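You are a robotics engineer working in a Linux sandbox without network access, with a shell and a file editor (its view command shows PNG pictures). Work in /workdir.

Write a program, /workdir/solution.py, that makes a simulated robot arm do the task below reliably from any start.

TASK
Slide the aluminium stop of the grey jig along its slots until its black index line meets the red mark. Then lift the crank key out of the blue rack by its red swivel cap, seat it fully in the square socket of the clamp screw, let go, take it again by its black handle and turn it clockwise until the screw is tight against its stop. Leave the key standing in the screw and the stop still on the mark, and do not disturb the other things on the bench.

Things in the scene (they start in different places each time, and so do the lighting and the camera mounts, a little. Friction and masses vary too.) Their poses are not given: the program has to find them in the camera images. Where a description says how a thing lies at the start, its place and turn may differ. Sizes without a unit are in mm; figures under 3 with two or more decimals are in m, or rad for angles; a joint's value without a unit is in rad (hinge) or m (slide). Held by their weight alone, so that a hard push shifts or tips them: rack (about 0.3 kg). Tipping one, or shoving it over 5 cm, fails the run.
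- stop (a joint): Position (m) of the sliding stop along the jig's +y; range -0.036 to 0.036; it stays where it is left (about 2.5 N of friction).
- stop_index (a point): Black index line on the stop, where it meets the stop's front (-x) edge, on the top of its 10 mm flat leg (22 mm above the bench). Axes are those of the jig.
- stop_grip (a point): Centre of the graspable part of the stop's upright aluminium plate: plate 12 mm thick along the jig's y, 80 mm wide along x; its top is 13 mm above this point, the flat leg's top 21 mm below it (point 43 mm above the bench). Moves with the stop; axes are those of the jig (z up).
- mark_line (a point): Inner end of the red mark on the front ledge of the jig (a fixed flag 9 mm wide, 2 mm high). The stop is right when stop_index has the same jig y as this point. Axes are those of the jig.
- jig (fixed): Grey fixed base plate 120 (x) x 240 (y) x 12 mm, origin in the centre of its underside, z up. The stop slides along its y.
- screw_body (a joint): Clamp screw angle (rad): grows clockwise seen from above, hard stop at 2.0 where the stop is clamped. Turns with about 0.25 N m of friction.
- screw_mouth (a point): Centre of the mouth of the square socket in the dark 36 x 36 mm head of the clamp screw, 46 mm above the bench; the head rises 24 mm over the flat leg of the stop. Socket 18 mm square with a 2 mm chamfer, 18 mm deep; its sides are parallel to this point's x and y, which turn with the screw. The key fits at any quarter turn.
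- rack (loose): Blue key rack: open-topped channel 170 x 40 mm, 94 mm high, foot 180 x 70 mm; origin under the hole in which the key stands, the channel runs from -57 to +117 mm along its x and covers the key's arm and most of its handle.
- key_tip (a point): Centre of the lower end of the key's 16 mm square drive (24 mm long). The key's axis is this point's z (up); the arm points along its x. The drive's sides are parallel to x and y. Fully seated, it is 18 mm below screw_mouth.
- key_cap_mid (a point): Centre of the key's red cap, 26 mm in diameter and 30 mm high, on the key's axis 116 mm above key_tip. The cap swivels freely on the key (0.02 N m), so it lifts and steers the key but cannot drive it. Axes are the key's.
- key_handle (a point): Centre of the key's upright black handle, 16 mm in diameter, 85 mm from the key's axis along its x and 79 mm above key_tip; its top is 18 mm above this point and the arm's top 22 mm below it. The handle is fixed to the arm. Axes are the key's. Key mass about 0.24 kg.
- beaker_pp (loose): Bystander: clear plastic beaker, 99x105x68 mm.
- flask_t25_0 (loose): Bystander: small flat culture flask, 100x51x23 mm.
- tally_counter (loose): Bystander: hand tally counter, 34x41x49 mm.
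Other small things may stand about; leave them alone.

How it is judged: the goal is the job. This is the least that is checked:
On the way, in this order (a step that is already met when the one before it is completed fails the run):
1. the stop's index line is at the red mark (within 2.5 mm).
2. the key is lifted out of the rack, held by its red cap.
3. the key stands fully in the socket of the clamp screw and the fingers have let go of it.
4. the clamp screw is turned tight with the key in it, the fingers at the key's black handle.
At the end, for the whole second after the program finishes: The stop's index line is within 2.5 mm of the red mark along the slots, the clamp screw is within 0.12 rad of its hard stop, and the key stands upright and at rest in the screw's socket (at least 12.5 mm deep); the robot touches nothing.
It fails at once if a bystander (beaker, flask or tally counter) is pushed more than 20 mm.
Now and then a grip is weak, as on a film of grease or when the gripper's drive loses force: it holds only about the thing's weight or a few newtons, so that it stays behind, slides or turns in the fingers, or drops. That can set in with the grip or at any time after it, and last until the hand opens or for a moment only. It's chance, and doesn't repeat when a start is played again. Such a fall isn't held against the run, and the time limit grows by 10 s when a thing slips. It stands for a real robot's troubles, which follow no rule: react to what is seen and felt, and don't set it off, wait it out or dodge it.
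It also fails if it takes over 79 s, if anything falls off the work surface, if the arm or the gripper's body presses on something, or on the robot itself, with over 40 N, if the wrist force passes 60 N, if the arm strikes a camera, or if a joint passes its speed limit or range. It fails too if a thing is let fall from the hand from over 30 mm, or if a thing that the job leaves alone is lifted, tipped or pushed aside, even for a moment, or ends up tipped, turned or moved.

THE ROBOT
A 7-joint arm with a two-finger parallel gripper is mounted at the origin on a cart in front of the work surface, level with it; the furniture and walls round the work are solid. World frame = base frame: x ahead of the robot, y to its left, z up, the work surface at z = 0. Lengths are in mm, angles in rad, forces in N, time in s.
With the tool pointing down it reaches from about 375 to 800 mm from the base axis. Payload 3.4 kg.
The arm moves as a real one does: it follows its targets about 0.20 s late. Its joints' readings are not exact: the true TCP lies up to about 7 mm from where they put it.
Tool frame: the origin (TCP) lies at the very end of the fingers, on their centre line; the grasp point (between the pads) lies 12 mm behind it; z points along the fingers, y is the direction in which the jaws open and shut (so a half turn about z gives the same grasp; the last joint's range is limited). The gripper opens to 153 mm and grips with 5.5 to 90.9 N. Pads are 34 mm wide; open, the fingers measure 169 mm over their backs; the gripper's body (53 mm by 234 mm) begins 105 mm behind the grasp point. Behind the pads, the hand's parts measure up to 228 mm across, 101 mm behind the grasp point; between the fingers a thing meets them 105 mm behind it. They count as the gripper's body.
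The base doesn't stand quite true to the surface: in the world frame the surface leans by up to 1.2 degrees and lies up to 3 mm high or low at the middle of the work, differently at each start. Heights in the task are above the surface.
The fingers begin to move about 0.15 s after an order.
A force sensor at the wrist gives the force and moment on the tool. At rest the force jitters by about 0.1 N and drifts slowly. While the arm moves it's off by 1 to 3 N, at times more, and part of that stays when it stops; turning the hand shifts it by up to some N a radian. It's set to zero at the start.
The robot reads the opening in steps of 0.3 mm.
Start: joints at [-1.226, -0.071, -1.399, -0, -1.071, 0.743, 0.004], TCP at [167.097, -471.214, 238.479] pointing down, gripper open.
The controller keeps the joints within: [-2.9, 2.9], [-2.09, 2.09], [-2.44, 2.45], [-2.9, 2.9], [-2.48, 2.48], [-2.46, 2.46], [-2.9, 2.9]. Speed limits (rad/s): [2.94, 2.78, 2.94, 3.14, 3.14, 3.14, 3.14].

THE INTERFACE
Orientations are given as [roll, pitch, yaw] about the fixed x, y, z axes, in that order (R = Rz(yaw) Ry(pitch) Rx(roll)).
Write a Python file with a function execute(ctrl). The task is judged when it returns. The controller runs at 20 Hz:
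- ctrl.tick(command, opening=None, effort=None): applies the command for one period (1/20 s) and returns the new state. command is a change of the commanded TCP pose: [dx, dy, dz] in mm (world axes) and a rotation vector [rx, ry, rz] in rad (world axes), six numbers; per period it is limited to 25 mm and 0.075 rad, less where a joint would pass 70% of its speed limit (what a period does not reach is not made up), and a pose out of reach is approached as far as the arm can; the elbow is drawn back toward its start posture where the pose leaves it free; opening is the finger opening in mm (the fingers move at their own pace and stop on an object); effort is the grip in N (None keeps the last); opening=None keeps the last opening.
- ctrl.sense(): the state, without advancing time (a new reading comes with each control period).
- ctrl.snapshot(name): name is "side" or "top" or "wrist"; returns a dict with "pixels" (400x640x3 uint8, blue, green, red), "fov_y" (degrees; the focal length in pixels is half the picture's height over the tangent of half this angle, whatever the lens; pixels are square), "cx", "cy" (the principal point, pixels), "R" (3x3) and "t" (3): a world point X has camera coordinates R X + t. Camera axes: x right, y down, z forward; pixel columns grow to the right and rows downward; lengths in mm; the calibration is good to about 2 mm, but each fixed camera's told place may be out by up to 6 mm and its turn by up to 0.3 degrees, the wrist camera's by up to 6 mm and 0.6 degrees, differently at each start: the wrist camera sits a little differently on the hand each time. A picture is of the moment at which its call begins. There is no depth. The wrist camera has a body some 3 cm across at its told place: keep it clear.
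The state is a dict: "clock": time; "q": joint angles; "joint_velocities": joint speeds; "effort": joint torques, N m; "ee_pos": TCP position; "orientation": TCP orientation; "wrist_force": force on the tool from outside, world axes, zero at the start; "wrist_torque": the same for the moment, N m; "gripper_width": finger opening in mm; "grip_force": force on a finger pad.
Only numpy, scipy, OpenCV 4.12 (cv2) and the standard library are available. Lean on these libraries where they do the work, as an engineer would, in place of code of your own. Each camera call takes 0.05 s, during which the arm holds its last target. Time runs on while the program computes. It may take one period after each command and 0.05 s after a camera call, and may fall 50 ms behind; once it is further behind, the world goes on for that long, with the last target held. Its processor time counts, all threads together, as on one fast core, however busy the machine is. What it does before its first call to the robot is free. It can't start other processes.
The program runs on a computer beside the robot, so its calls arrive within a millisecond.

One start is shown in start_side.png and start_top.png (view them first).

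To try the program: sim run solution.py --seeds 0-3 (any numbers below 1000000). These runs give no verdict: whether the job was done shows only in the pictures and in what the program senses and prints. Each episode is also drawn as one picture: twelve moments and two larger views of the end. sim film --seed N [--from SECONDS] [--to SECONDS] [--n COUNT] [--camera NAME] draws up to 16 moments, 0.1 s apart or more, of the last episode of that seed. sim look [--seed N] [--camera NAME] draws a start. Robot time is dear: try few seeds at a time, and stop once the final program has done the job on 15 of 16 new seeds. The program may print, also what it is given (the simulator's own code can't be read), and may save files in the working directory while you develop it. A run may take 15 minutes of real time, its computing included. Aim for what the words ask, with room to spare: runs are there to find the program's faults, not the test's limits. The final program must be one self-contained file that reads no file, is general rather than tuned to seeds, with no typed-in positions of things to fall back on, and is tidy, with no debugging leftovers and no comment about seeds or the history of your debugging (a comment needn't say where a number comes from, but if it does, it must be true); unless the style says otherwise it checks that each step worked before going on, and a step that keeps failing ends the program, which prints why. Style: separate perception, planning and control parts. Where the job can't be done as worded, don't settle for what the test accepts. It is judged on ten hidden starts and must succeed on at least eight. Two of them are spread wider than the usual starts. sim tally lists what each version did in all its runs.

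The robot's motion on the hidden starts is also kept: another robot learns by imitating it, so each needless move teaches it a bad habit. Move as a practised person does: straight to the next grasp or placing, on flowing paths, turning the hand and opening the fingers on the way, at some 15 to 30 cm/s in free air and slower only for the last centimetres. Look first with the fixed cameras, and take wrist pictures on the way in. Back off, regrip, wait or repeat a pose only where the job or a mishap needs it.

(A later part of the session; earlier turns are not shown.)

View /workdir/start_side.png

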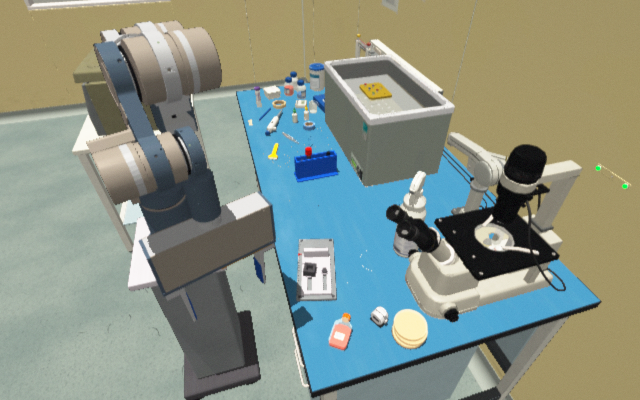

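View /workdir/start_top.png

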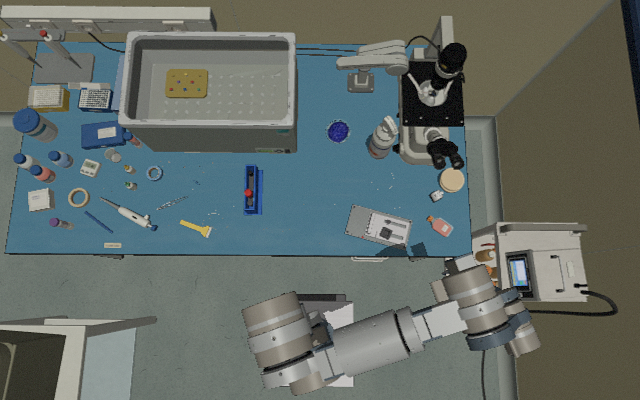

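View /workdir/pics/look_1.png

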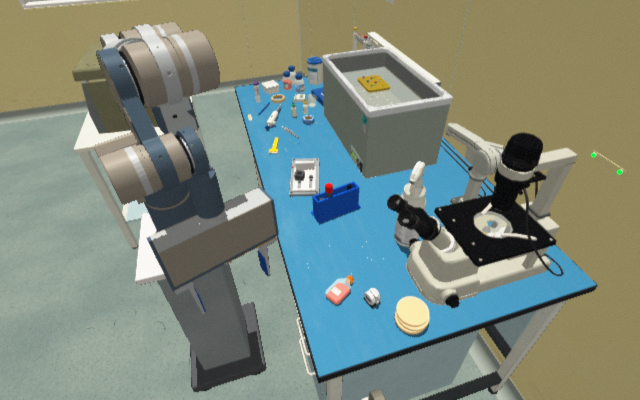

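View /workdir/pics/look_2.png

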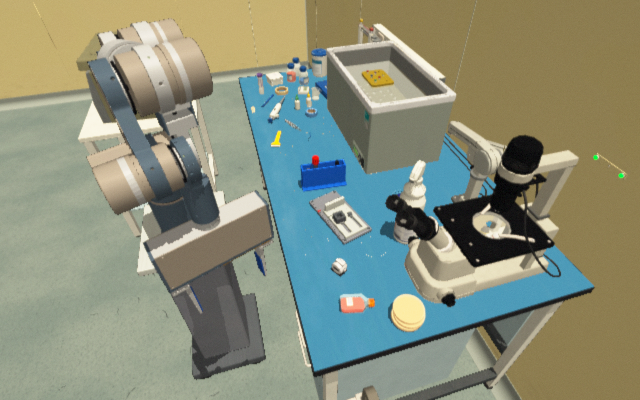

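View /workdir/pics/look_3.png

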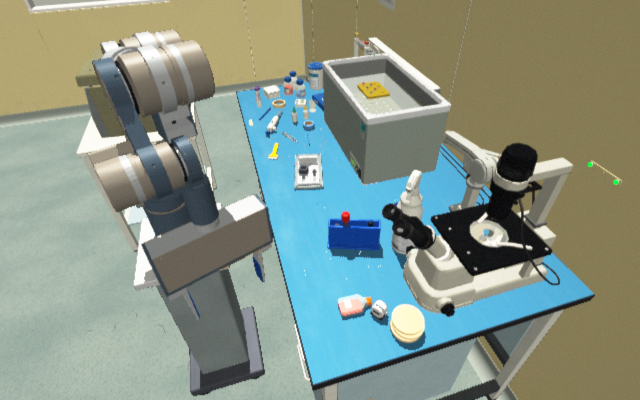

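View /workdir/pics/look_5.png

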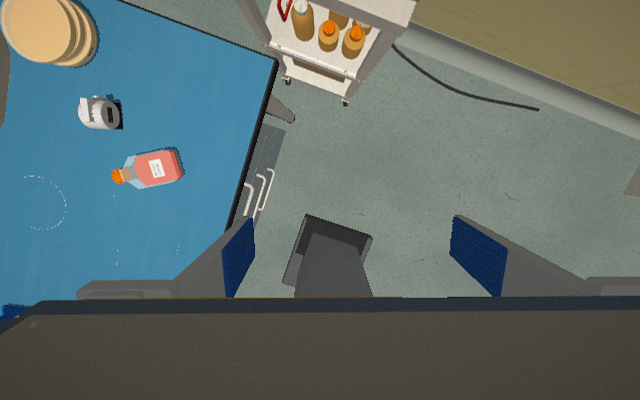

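```bash
cd /workdir; mkdir -p data; cat > probe0.py <<'E'
import numpy as np, pickle, glob
def execute(ctrl):
    s=ctrl.sense()
    d={n:ctrl.snapshot(n) for n in ("top","side","wrist")}
    d['state']=s
    k=len(glob.glob('/workdir/data/start_*.pkl'))
    import time,os
    pickle.dump(d,open('/workdir/data/start_%d.pkl'%time.time_ns(),'wb'))
    np.set_printoptions(precision=3,suppress=True)
    print(s)
    for n in ("top","side","wrist"):
        c=d[n]; print(n,{k:v for k,v in c.items() if k!='pixels'}, -np.array(c['R']).T@np.array(c['t']))
E
sim run probe0.py --seeds 0-1; ls data; sim tally
```

```text
seed 0: ran (1.45 s)
  peaks (forces smoothed over 0.04 s; joint_speed as a share of its limit): {'wrist_N': 0.03, 'joint_speed': 0.0}
  printed:
    {'clock': 0.0, 'q': array([-1.226, -0.07 , -1.399,  0.   , -1.071,  0.743,  0.004]), 'joint_velocities': array([-0.002, -0.001, -0.001, -0.   ,  0.001,  0.003,  0.   ]), 'effort': array([ -0.224, -36.263,  43.259,  -1.791,   3.395,  -0.062,   0.014]), 'ee_pos': array([ 167.104, -471.115,  238.303]), 'orientation': array([ 3.142, -0.001,  1.912]), 'wrist_force': array([0., 0., 0.]), 'wrist_torque': array([-0.003, -0.002, -0.004]), 'grip_force': 0.0, 'gripper_width': 152.928}
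    top {'fov_y': 48.83387484829545, 'cx': 320.79430220558385, 'cy': 195.35771817680813, 'R': array([[-0.003, -1.   , -0.01 ],
           [-0.979,  0.005, -0.202],
           [ 0.202,  0.009, -0.979]]), 't': array([ -13.468,  543.924, 1600.289])} [ 209.108  -31.038 1676.982]
    side {'fov_y': 57.77121119566221, 'cx': 324.50181618167613, 'cy': 189.77619859367158, 'R': array([[ 0.954, -0.299, -0.023],
           [-0.209, -0.607, -0.767],
           [ 0.216,  0.736, -0.641]]), 't': array([-501.983,  159.285, 1292.42 ])} [  233.372 -1005.045   939.749]
    wrist {'fov_y': 71.15530091569862, 'cx': 322.6803866703697, 'cy': 198.11209642122185, 'R': array([[-0.942, -0.335, -0.   ],
           [-0.326,  0.916,  0.235],
           [-0.079,  0.222, -0.972]]), 't': array([ 21.592, 455.073, 568.73 ])} [ 213.42  -535.662  445.567]
seed 1: ran (1.45 s)
  peaks (forces smoothed over 0.04 s; joint_speed as a share of its limit): {'wrist_N': 0.03, 'joint_speed': 0.0}
  printed:
    {'clock': 0.0, 'q': array([-1.226, -0.07 , -1.399,  0.   , -1.071,  0.743,  0.004]), 'joint_velocities': array([-0.002, -0.   ,  0.002,  0.002,  0.001,  0.001,  0.001]), 'effort': array([  0.546, -36.608,  43.277,  -1.565,   3.366,  -0.033,   0.014]), 'ee_pos': array([ 167.092, -471.115,  238.297]), 'orientation': array([ 3.142, -0.001,  1.912]), 'wrist_force': array([0., 0., 0.]), 'wrist_torque': array([ 0.004, -0.009,  0.003]), 'grip_force': 0.0, 'gripper_width': 152.928}
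    top {'fov_y': 48.83387484829545, 'cx': 320.79430220558385, 'cy': 195.35771817680813, 'R': array([[-0.019, -1.   ,  0.003],
           [-0.986,  0.018, -0.167],
           [ 0.167, -0.006, -0.986]]), 't': array([ -21.46 ,  512.038, 1611.639])} [ 235.995  -21.231 1674.479]
    side {'fov_y': 57.77121119566221, 'cx': 324.50181618167613, 'cy': 189.77619859367158, 'R': array([[ 0.96 , -0.281, -0.024],
           [-0.207, -0.646, -0.735],
           [ 0.191,  0.71 , -0.678]]), 't': array([-509.658,  134.792, 1312.79 ])} [ 266.763 -988.465  976.274]
    wrist {'fov_y': 71.15530091569862, 'cx': 322.6803866703697, 'cy': 198.11209642122185, 'R': array([[-0.942, -0.335, -0.   ],
           [-0.326,  0.916,  0.235],
           [-0.079,  0.222, -0.972]]), 't': array([ 21.585, 455.075, 568.733])} [ 213.412 -535.666  445.571]
2 run
start_1799225493163786524.pkl
start_1799225493212173456.pkl
version 1, probe0.py: 2 runs, on seeds 0-1; peak wrist force 0 N, highest fall 0 mm, largest shift of a thing to be left alone 0 mm
The program as it stands hasn't run.
```

```bash
cd /workdir; rm data/*; sed -i '/print/d;/for n in ("top","side","wrist"):/d' probe0.py; cat probe0.py; for s in $(seq 0 15); do sim run probe0.py --seeds $s >/dev/null; mv data/start_*.pkl data/s$s.pkl; done; ls data
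cat > v.py <<'E'
import pickle,cv2,numpy as np
ims=[pickle.load(open(f'data/s{i}.pkl','rb'))['top']['pixels'][110:290,170:490] for i in range(16)]
m=np.vstack([np.hstack(ims[i*4:i*4+4]) for i in range(4)])
cv2.imwrite('m.png',cv2.resize(m,None,fx=1.5,fy=1.5,interpolation=cv2.INTER_CUBIC))
E
python3 v.py
```

View /workdir/m.png

```text
import numpy as np, pickle, glob
def execute(ctrl):
    s=ctrl.sense()
    d={n:ctrl.snapshot(n) for n in ("top","side","wrist")}
    d['state']=s
    k=len(glob.glob('/workdir/data/start_*.pkl'))
    import time,os
    pickle.dump(d,open('/workdir/data/start_%d.pkl'%time.time_ns(),'wb'))
s0.pkl
s1.pkl
s10.pkl
s11.pkl
s12.pkl
s13.pkl
s14.pkl
s15.pkl
s2.pkl
s3.pkl
s4.pkl
s5.pkl
s6.pkl
s7.pkl
s8.pkl
s9.pkl
```

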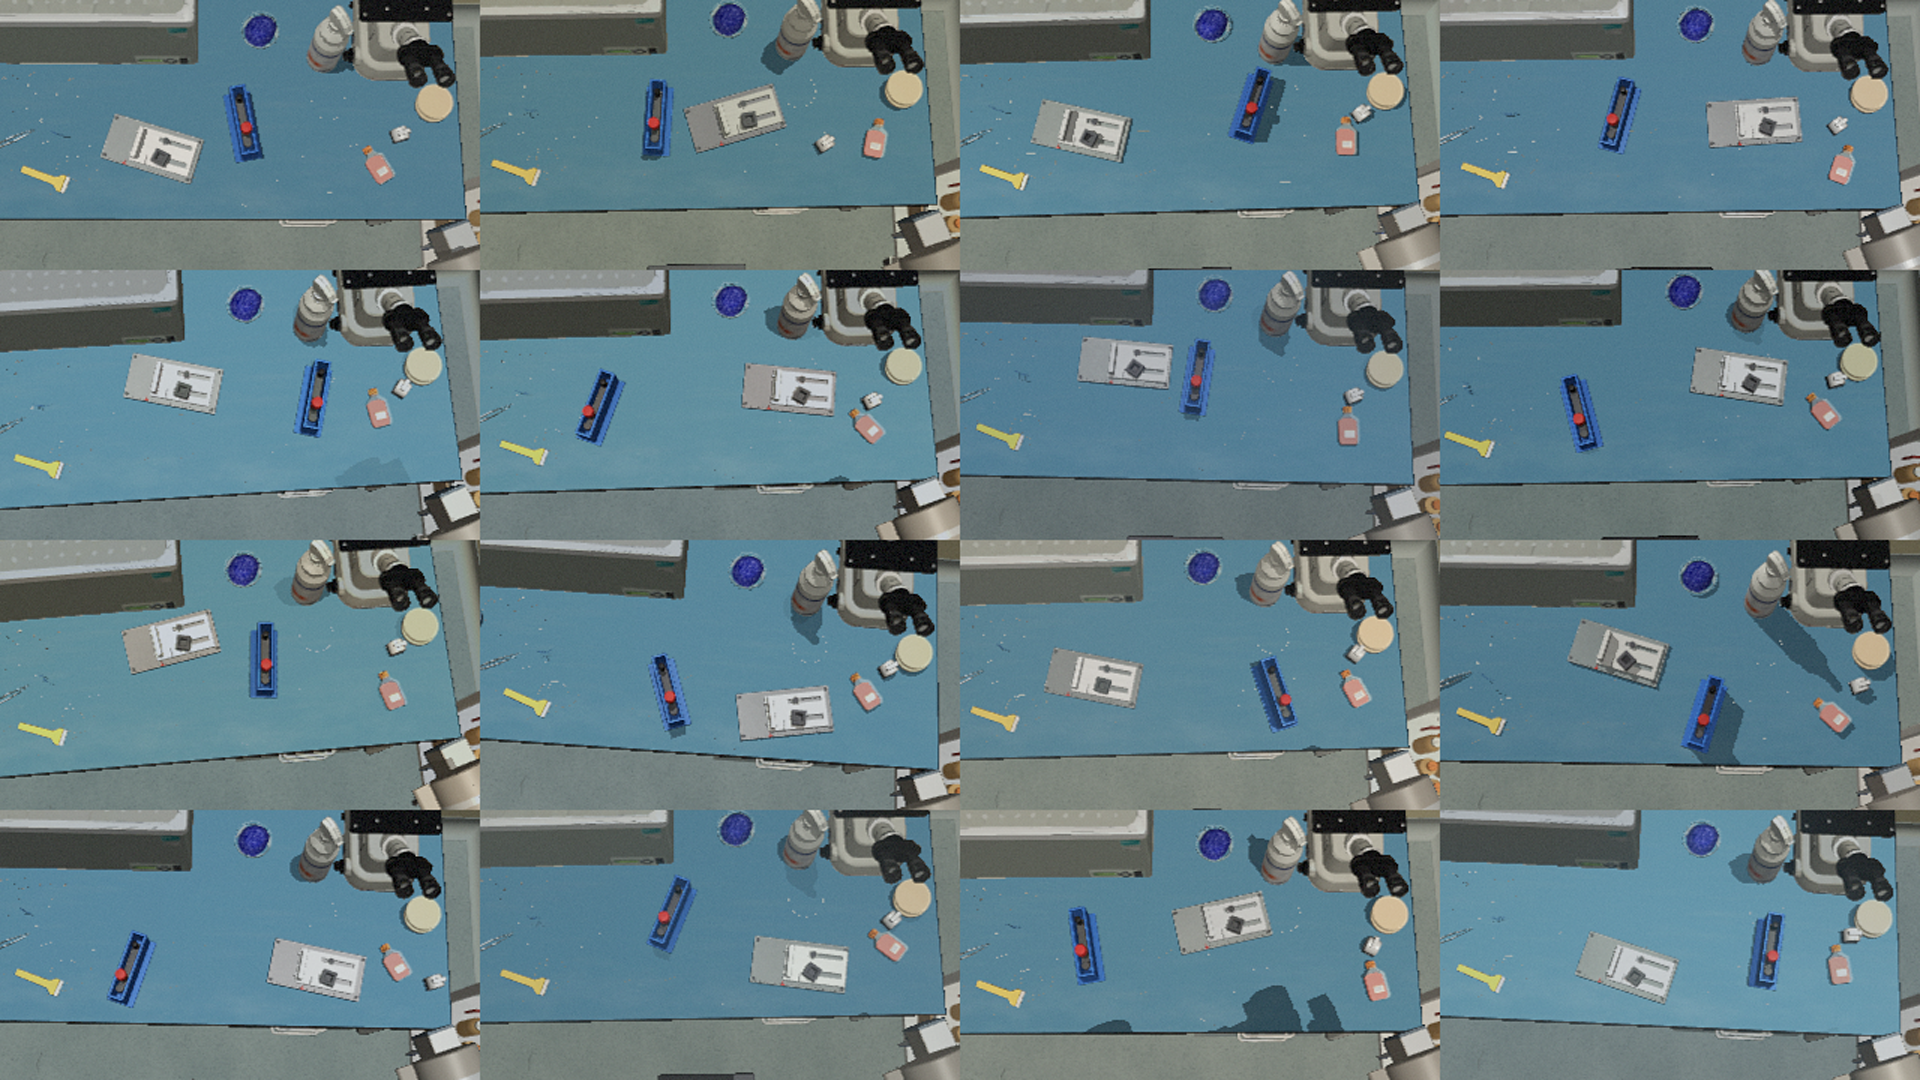

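```bash
cd /workdir; cat > u.py <<'E'
import pickle,cv2,numpy as np
np.set_printoptions(precision=2,suppress=True,linewidth=200)
def L(f): return pickle.load(open(f,'rb'))
def K(c):
    f=200/np.tan(np.radians(c['fov_y'])/2); return np.array([[f,0,c['cx']],[0,f,c['cy']],[0,0,1]])
def proj(c,X):
    p=(np.atleast_2d(X)@np.array(c['R']).T+c['t'])@K(c).T; return p[:,:2]/p[:,2:]
def ray(c,uv):
    R=np.array(c['R']); return -R.T@c['t'], R.T@np.linalg.inv(K(c))@np.r_[uv,1]
def back(c,uv,z):
    o,d=ray(c,uv); return o+d*(z-o[2])/d[2]
def tri(obs):
    A=np.zeros((3,3));b=np.zeros(3)
    for c,uv in obs:
        o,d=ray(c,uv);d/=np.linalg.norm(d);M=np.eye(3)-np.outer(d,d);A+=M;b+=M@o
    return np.linalg.solve(A,b)
def ortho(c,z,x0,x1,y0,y1,s):
    X,Y=np.meshgrid(np.arange(x1,x0,-s),np.arange(y1,y0,-s),indexing='ij')
    p=proj(c,np.c_[X.ravel(),Y.ravel(),np.full(X.size,z)]).astype(np.float32).reshape(*X.shape,2)
    return cv2.remap(c['pixels'],p[...,0],p[...,1],cv2.INTER_CUBIC)
E
python3 -c "
from u import *
d=L('data/s0.pkl')
o=ortho(d['top'],0,200,1000,-700,600,1.)
for x in range(200,1000,100): cv2.line(o,(0,1000-x),(1300,1000-x),(0,255,255),1);cv2.putText(o,str(x),(0,1000-x),0,.5,(0,0,255))
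for y in range(-700,600,100): cv2.line(o,(600-y,0),(600-y,800),(0,255,255),1);cv2.putText(o,str(y),(600-y,20),0,.5,(0,0,255))
cv2.imwrite('m.png',o)
cv2.imwrite('m2.png',np.vstack([cv2.resize(d['top']['pixels'][20:220,260:520],None,fx=4,fy=4,interpolation=cv2.INTER_CUBIC),cv2.resize(d['side']['pixels'][100:300,320:580],None,fx=4,fy=4,interpolation=cv2.INTER_CUBIC)]))
"
```

View /workdir/m.png

View /workdir/m2.png

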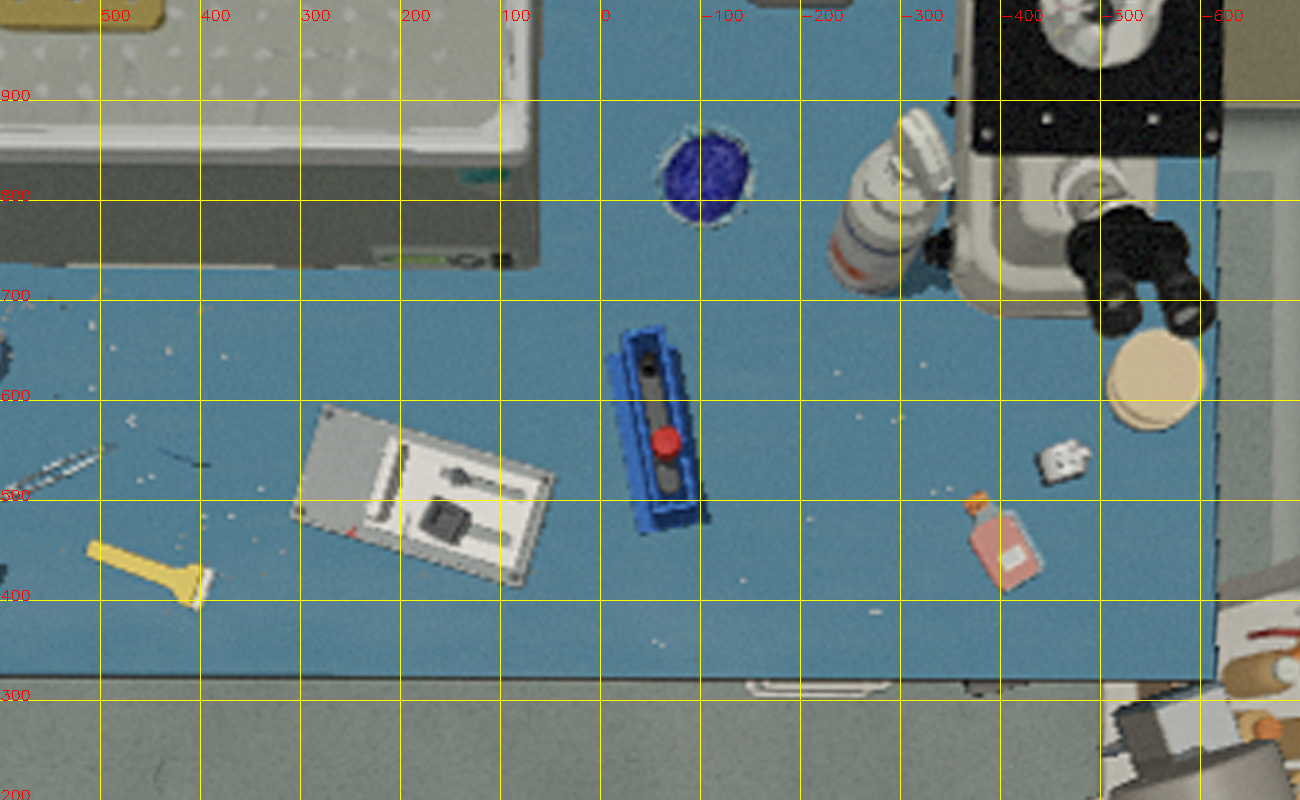

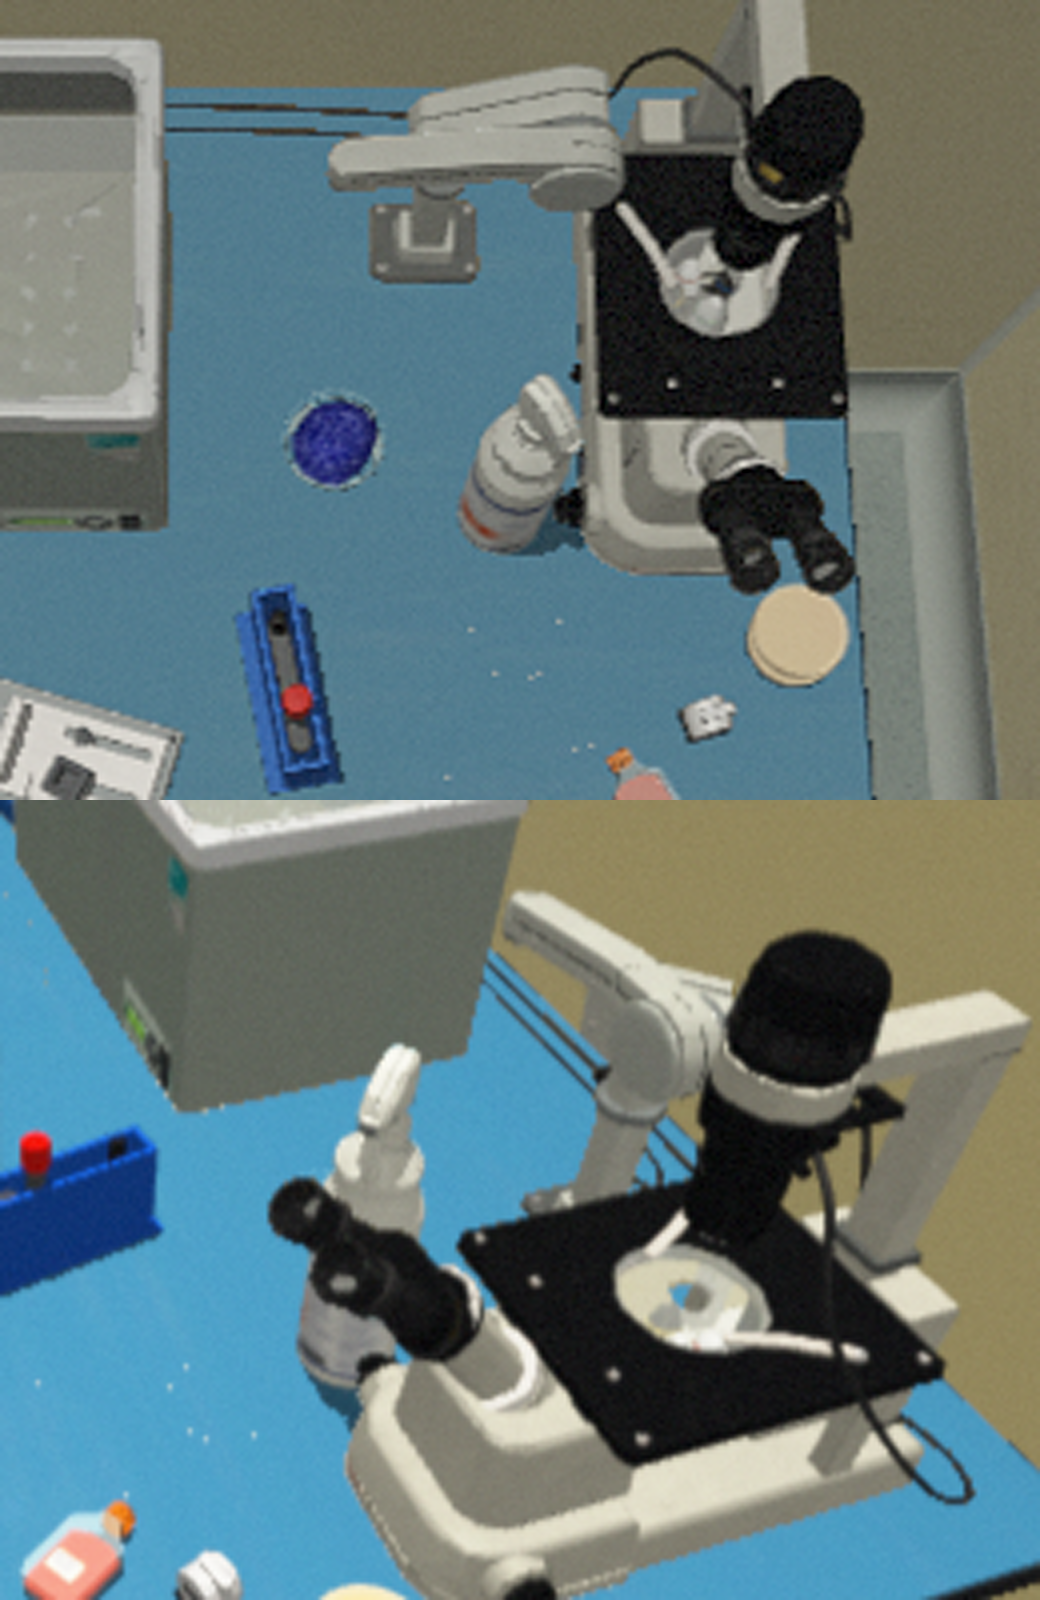

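```bash
cd /workdir; python3 -c "
from u import *
d=L('data/s0.pkl')
T=lambda u,v:(d['top'],(260+u/4-.375,20+v/4-.375)); S=lambda u,v:(d['side'],(320+u/4-.375,100+(v-800)/4-.375))
print('eyeL',tri([T(752,560),S(303,1203)]),'eyeR',tri([T(826,567),S(343,1283)]))
print('spray',tri([T(567,445),S(372,1110)]),tri([T(540,385),S(405,1055)]))
print('bath',tri([T(155,418),S(195,850)]),tri([T(165,527),S(180,1110)]))
print('cap',tri([T(297,697),S(36,1140)]),'handle',tri([T(278,622),S(118,1143)]))
"
cat > probe1.py <<'E'
import numpy as np, pickle
from scipy.spatial.transform import Rotation as Ro
def execute(ctrl):
    s=ctrl.sense(); p=np.array(s['ee_pos']); R=Ro.from_euler('xyz',s['orientation'])
    log=[];shots=[]
    def go(q,yaw,T,op=None):
        nonlocal p,R
        q=np.array(q,float); R1=Ro.from_euler('xyz',[np.pi,0,yaw]); dr=(R1*R.inv()).as_rotvec(); dp=q-p
        n=int(T*20); u=np.linspace(0,1,n+1); w=np.diff(u*u*(3-2*u))
        for k in w: log.append((ctrl.tick(np.r_[dp*k,dr*k],op),np.r_[dp*k,dr*k]))
        p,R=q,R1
    def shot(n=8):
        for i in range(n): log.append((ctrl.tick(np.zeros(6)),np.zeros(6)))
        s=ctrl.sense(); shots.append((s,ctrl.snapshot('wrist'),ctrl.snapshot('top'),ctrl.snapshot('side')))
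        print(np.round(s['ee_pos']-p,2),np.round(s['q'],2),np.round(s['wrist_force'],1),s['gripper_width'])
    go([440,-150,220],2.9,2,60); shot(0)
    go([480,-60,180],np.pi,1); shot()
    go([500,170,180],np.pi-.3,1.3); shot()
    go([490,170,90],np.pi-.3,1); shot()
    go([440,190,70],np.pi-.3,1,12); shot(14)
    go([490,190,120],-.3+.01,3,0); shot()
    go([560,190,120],-.3+.01,1,40); shot()
    pickle.dump((log,shots),open('/workdir/data/p1.pkl','wb'))
E
sim run probe1.py --seeds 0
python3 -c "
from u import *
log,sh=L('data/p1.pkl')
ims=[s[1]['pixels'] for s in sh[1:]]
cv2.imwrite('m.png',cv2.resize(np.vstack([np.hstack(ims[i*2:i*2+2]) for i in range(3)]),None,fx=1.4,fy=1.4,interpolation=cv2.INTER_CUBIC))"
```

View /workdir/m.png

```text
eyeL [ 592.17 -415.13  342.9 ] eyeR [ 589.49 -476.21  331.72]
spray [ 711.98 -285.5   288.04] [ 752.19 -260.1   311.55]
bath [718.11  54.42 328.19] [720.88  62.08  30.85]
cap [528.42 -62.82 138.48] handle [609.4  -47.01 100.52]
seed 0: ran (15.35 s)
  peaks (forces smoothed over 0.04 s; joint_speed as a share of its limit): {'wrist_N': 2.41, 'joint_speed': 0.47}
  printed:
    [-8.92 -8.82  0.68] [-0.35 -0.19 -1.53  0.   -1.12  0.67 -0.08] [-0.5  0.4 -0.2] 59.903999999999996
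    [-0.04 -1.03  0.66] [-0.12 -0.12 -1.55 -0.   -1.07  0.63 -0.12] [-1.4 -0.3 -0.2] 59.903999999999996
    [-0.16 -0.96  0.07] [ 0.33  0.01 -1.44  0.   -1.01  0.68  0.63] [-1.   0.  -0.4] 59.903999999999996
    [0.8  0.13 1.2 ] [ 0.34  0.02 -1.6  -0.   -0.97  0.54  0.64] [-1.1  0.2  0.1] 59.903999999999996
    [ 0.03 -0.19  0.15] [ 0.41 -0.08 -1.74 -0.   -1.    0.48  0.71] [-0.8 -0.2  0. ] 12.096
    [  10.77 -176.    -24.27] [-0.23  0.03 -1.58  0.26 -1.37  0.13  2.9 ] [ 0.4 -0.6 -0.1] 0.5760000000000001
    [   9.14 -182.7   -26.69] [-0.21  0.09 -1.56  0.27 -0.94  0.51  2.9 ] [ 0.1 -1.1  0.3] 40.032
seed 0 drawn, picture: /workdir/pics/film_19_0.png
1 run
```

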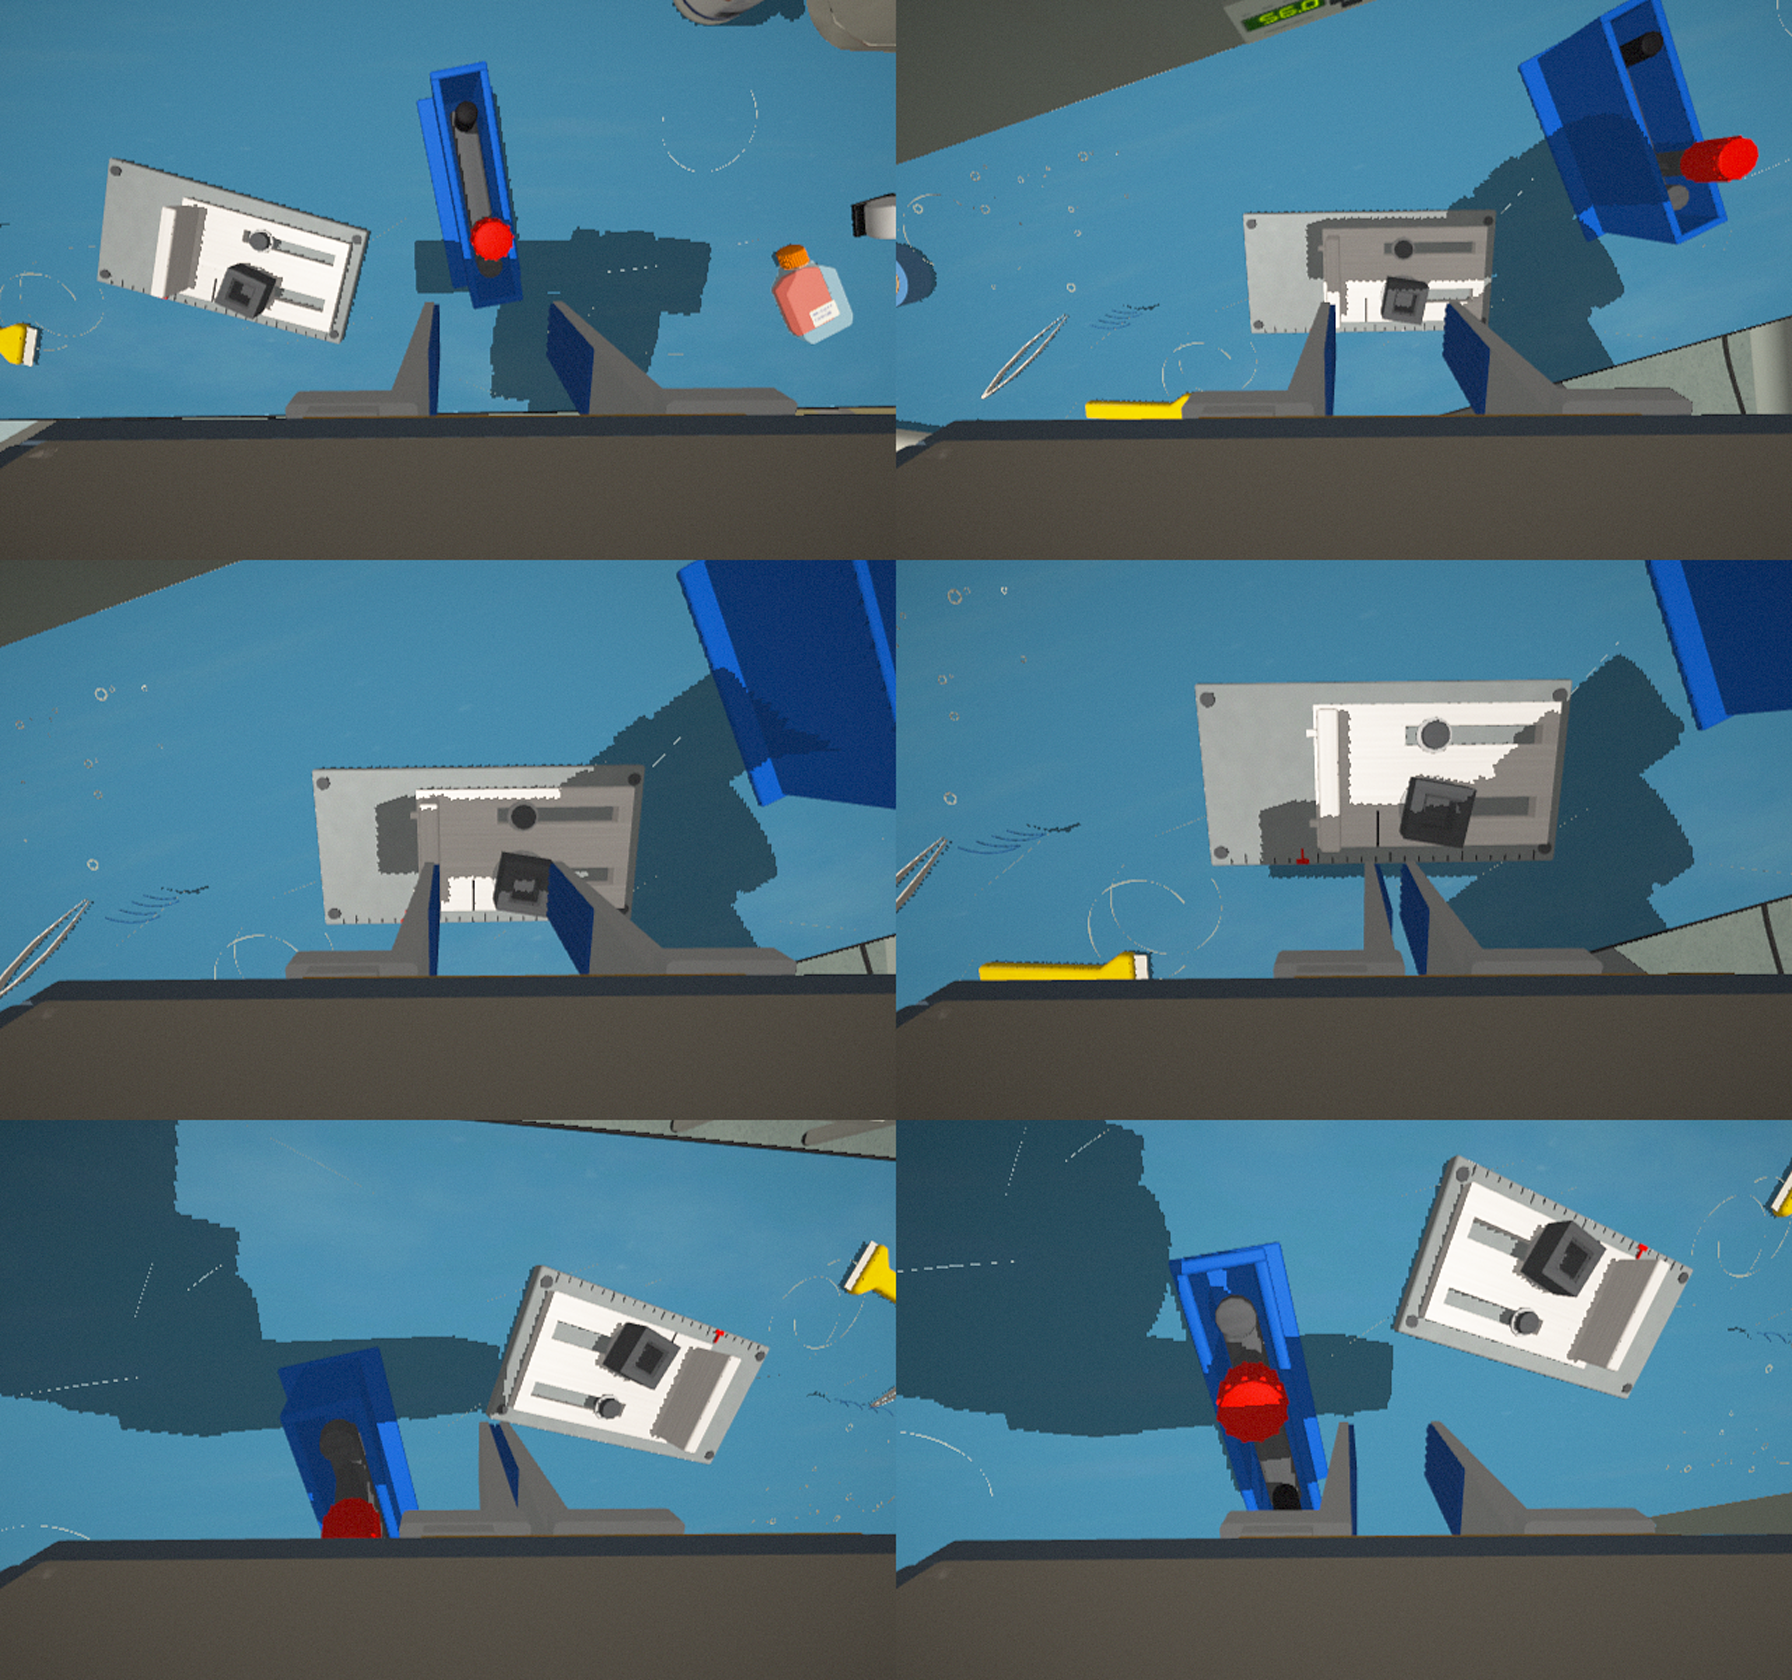

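```bash
cd /workdir; python3 -c "
from u import *
log,sh=L('data/p1.pkl')
a=cv2.resize(sh[4][1]['pixels'][70:290,200:500],None,fx=5,fy=5,interpolation=cv2.INTER_CUBIC)
cv2.imwrite('m.png',a)
b=cv2.resize(sh[6][1]['pixels'][10:300,180:600],None,fx=4,fy=4,interpolation=cv2.INTER_CUBIC)
cv2.imwrite('m2.png',b)
for s,c in log[:75:2]: print(round(s['clock'],2),s['ee_pos'],c[:3],s['wrist_force'],s['gripper_width'])
"
```

View /workdir/m.png

View /workdir/m2.png

View /workdir/pics/film_19_0.png

```text
0.05 [ 167.11 -471.11  238.3 ] [ 0.5   0.59 -0.03] [ 0.02 -0.02 -0.02] 152.928
0.15 [ 167.18 -471.09  238.34] [ 2.4   2.82 -0.16] [-0.24 -0.01 -0.04] 152.928
0.25 [ 168.78 -469.63  238.55] [ 4.08  4.81 -0.27] [-0.43 -0.48 -0.14] 139.104
0.35 [ 173.31 -464.26  238.23] [ 5.57  6.55 -0.37] [-0.73  0.8   0.85] 118.08
0.45 [ 181.14 -454.82  237.52] [ 6.85  8.06 -0.46] [-0.43 -0.43  0.74] 95.904
0.55 [ 192.   -442.04  236.76] [ 7.92  9.32 -0.53] [-0.76  0.21 -1.49] 73.72800000000001
0.65 [ 205.32 -426.56  235.97] [ 8.79 10.35 -0.59] [-1.07  1.05  0.14] 61.632
0.75 [ 220.74 -408.63  235.03] [ 9.46 11.13 -0.63] [-2.7  -1.46  0.76] 60.192
0.85 [ 237.9  -388.56  233.92] [ 9.92 11.67 -0.67] [-0.22 -1.66  0.17] 59.903999999999996
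0.95 [ 256.45 -366.83  232.69] [10.17 11.97 -0.68] [-1.4  -1.22 -1.12] 59.903999999999996
1.05 [ 275.97 -343.95  231.4 ] [10.23 12.03 -0.69] [-0.53  0.19  0.28] 59.903999999999996
1.15 [ 296.03 -320.37  230.07] [10.07 11.85 -0.68] [ 0.18 -0.01 -0.09] 59.903999999999996
1.25 [ 316.24 -296.55  228.71] [ 9.71 11.43 -0.65] [-1.01 -0.    0.15] 59.903999999999996
1.35 [ 336.09 -272.9   227.38] [ 9.15 10.77 -0.61] [-1.28  1.29 -2.5 ] 59.903999999999996
1.45 [ 354.77 -249.65  226.17] [ 8.38  9.86 -0.56] [-0.81 -1.39 -0.27] 59.903999999999996
1.55 [ 372.86 -227.99  224.69] [ 7.41  8.72 -0.5 ] [-0.89  1.21  0.17] 59.903999999999996
1.65 [ 389.94 -208.25  223.48] [ 6.23  7.34 -0.42] [-0.09  1.08  0.85] 59.903999999999996
1.75 [ 404.78 -190.46  222.5 ] [ 4.85  5.71 -0.33] [-0.86  1.21 -0.65] 59.903999999999996
1.85 [ 417.37 -175.33  221.64] [ 3.27  3.84 -0.22] [ 0.25 -0.15 -0.63] 59.903999999999996
1.95 [ 427.26 -163.35  220.93] [ 1.48  1.74 -0.1 ] [ 0.76  0.54 -0.75] 59.903999999999996
2.2 [ 438.49 -151.27  220.24] [ 0.29  0.65 -0.29] [-1.12  0.06 -0.13] 59.903999999999996
2.3 [ 439.21 -150.75  220.13] [ 1.31  2.95 -1.31] [-1.39  0.11  0.12] 59.903999999999996
2.4 [ 440.35 -148.81  219.72] [ 2.09  4.7  -2.09] [-1.38 -0.74 -0.45] 59.903999999999996
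2.5 [ 443.34 -143.4   217.69] [ 2.63  5.92 -2.63] [-1.41 -0.94 -0.34] 59.903999999999996
2.6 [ 447.35 -134.34  213.45] [ 2.93  6.59 -2.93] [-1.47 -1.46 -0.16] 59.903999999999996
2.7 [ 452.17 -122.73  207.94] [ 2.99  6.73 -2.99] [-1.22  0.21 -0.98] 59.903999999999996
2.8 [ 457.74 -109.88  202.1 ] [ 2.81  6.32 -2.81] [-0.2  -0.5  -1.29] 59.903999999999996
2.9 [463.55 -96.83 196.34] [ 2.39  5.38 -2.39] [-0.46 -0.91  0.27] 59.903999999999996
3.0 [469.01 -84.57 190.93] [ 1.73  3.89 -1.73] [-1.51 -1.59  0.24] 59.903999999999996
3.1 [473.63 -74.11 186.26] [ 0.83  1.87 -0.83] [-0.17  0.9   0.13] 59.903999999999996
3.2 [476.96 -66.46 182.82] [0. 0. 0.] [-1.15 -0.24 -0.42] 59.903999999999996
3.3 [478.74 -62.46 181.04] [0. 0. 0.] [-0.95 -0.13 -0.59] 59.903999999999996
3.4 [479.53 -61.27 180.64] [0. 0. 0.] [-1.34 -0.45  0.  ] 59.903999999999996
3.5 [479.88 -61.08 180.66] [0. 0. 0.] [-1.34 -0.16 -0.13] 59.903999999999996
3.75 [479.98 -60.62 180.39] [0.09 0.99 0.  ] [-1.3  -0.24 -0.5 ] 59.903999999999996
3.85 [480.   -60.08 180.27] [0.4  4.61 0.  ] [-1.11 -0.95 -0.  ] 59.903999999999996
3.95 [480.33 -56.85 180.15] [0.66 7.59 0.  ] [-1.26 -0.93 -0.39] 59.903999999999996
4.05 [481.15 -48.31 179.96] [0.86 9.95 0.  ] [-0.89 -1.2  -0.07] 59.903999999999996
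```

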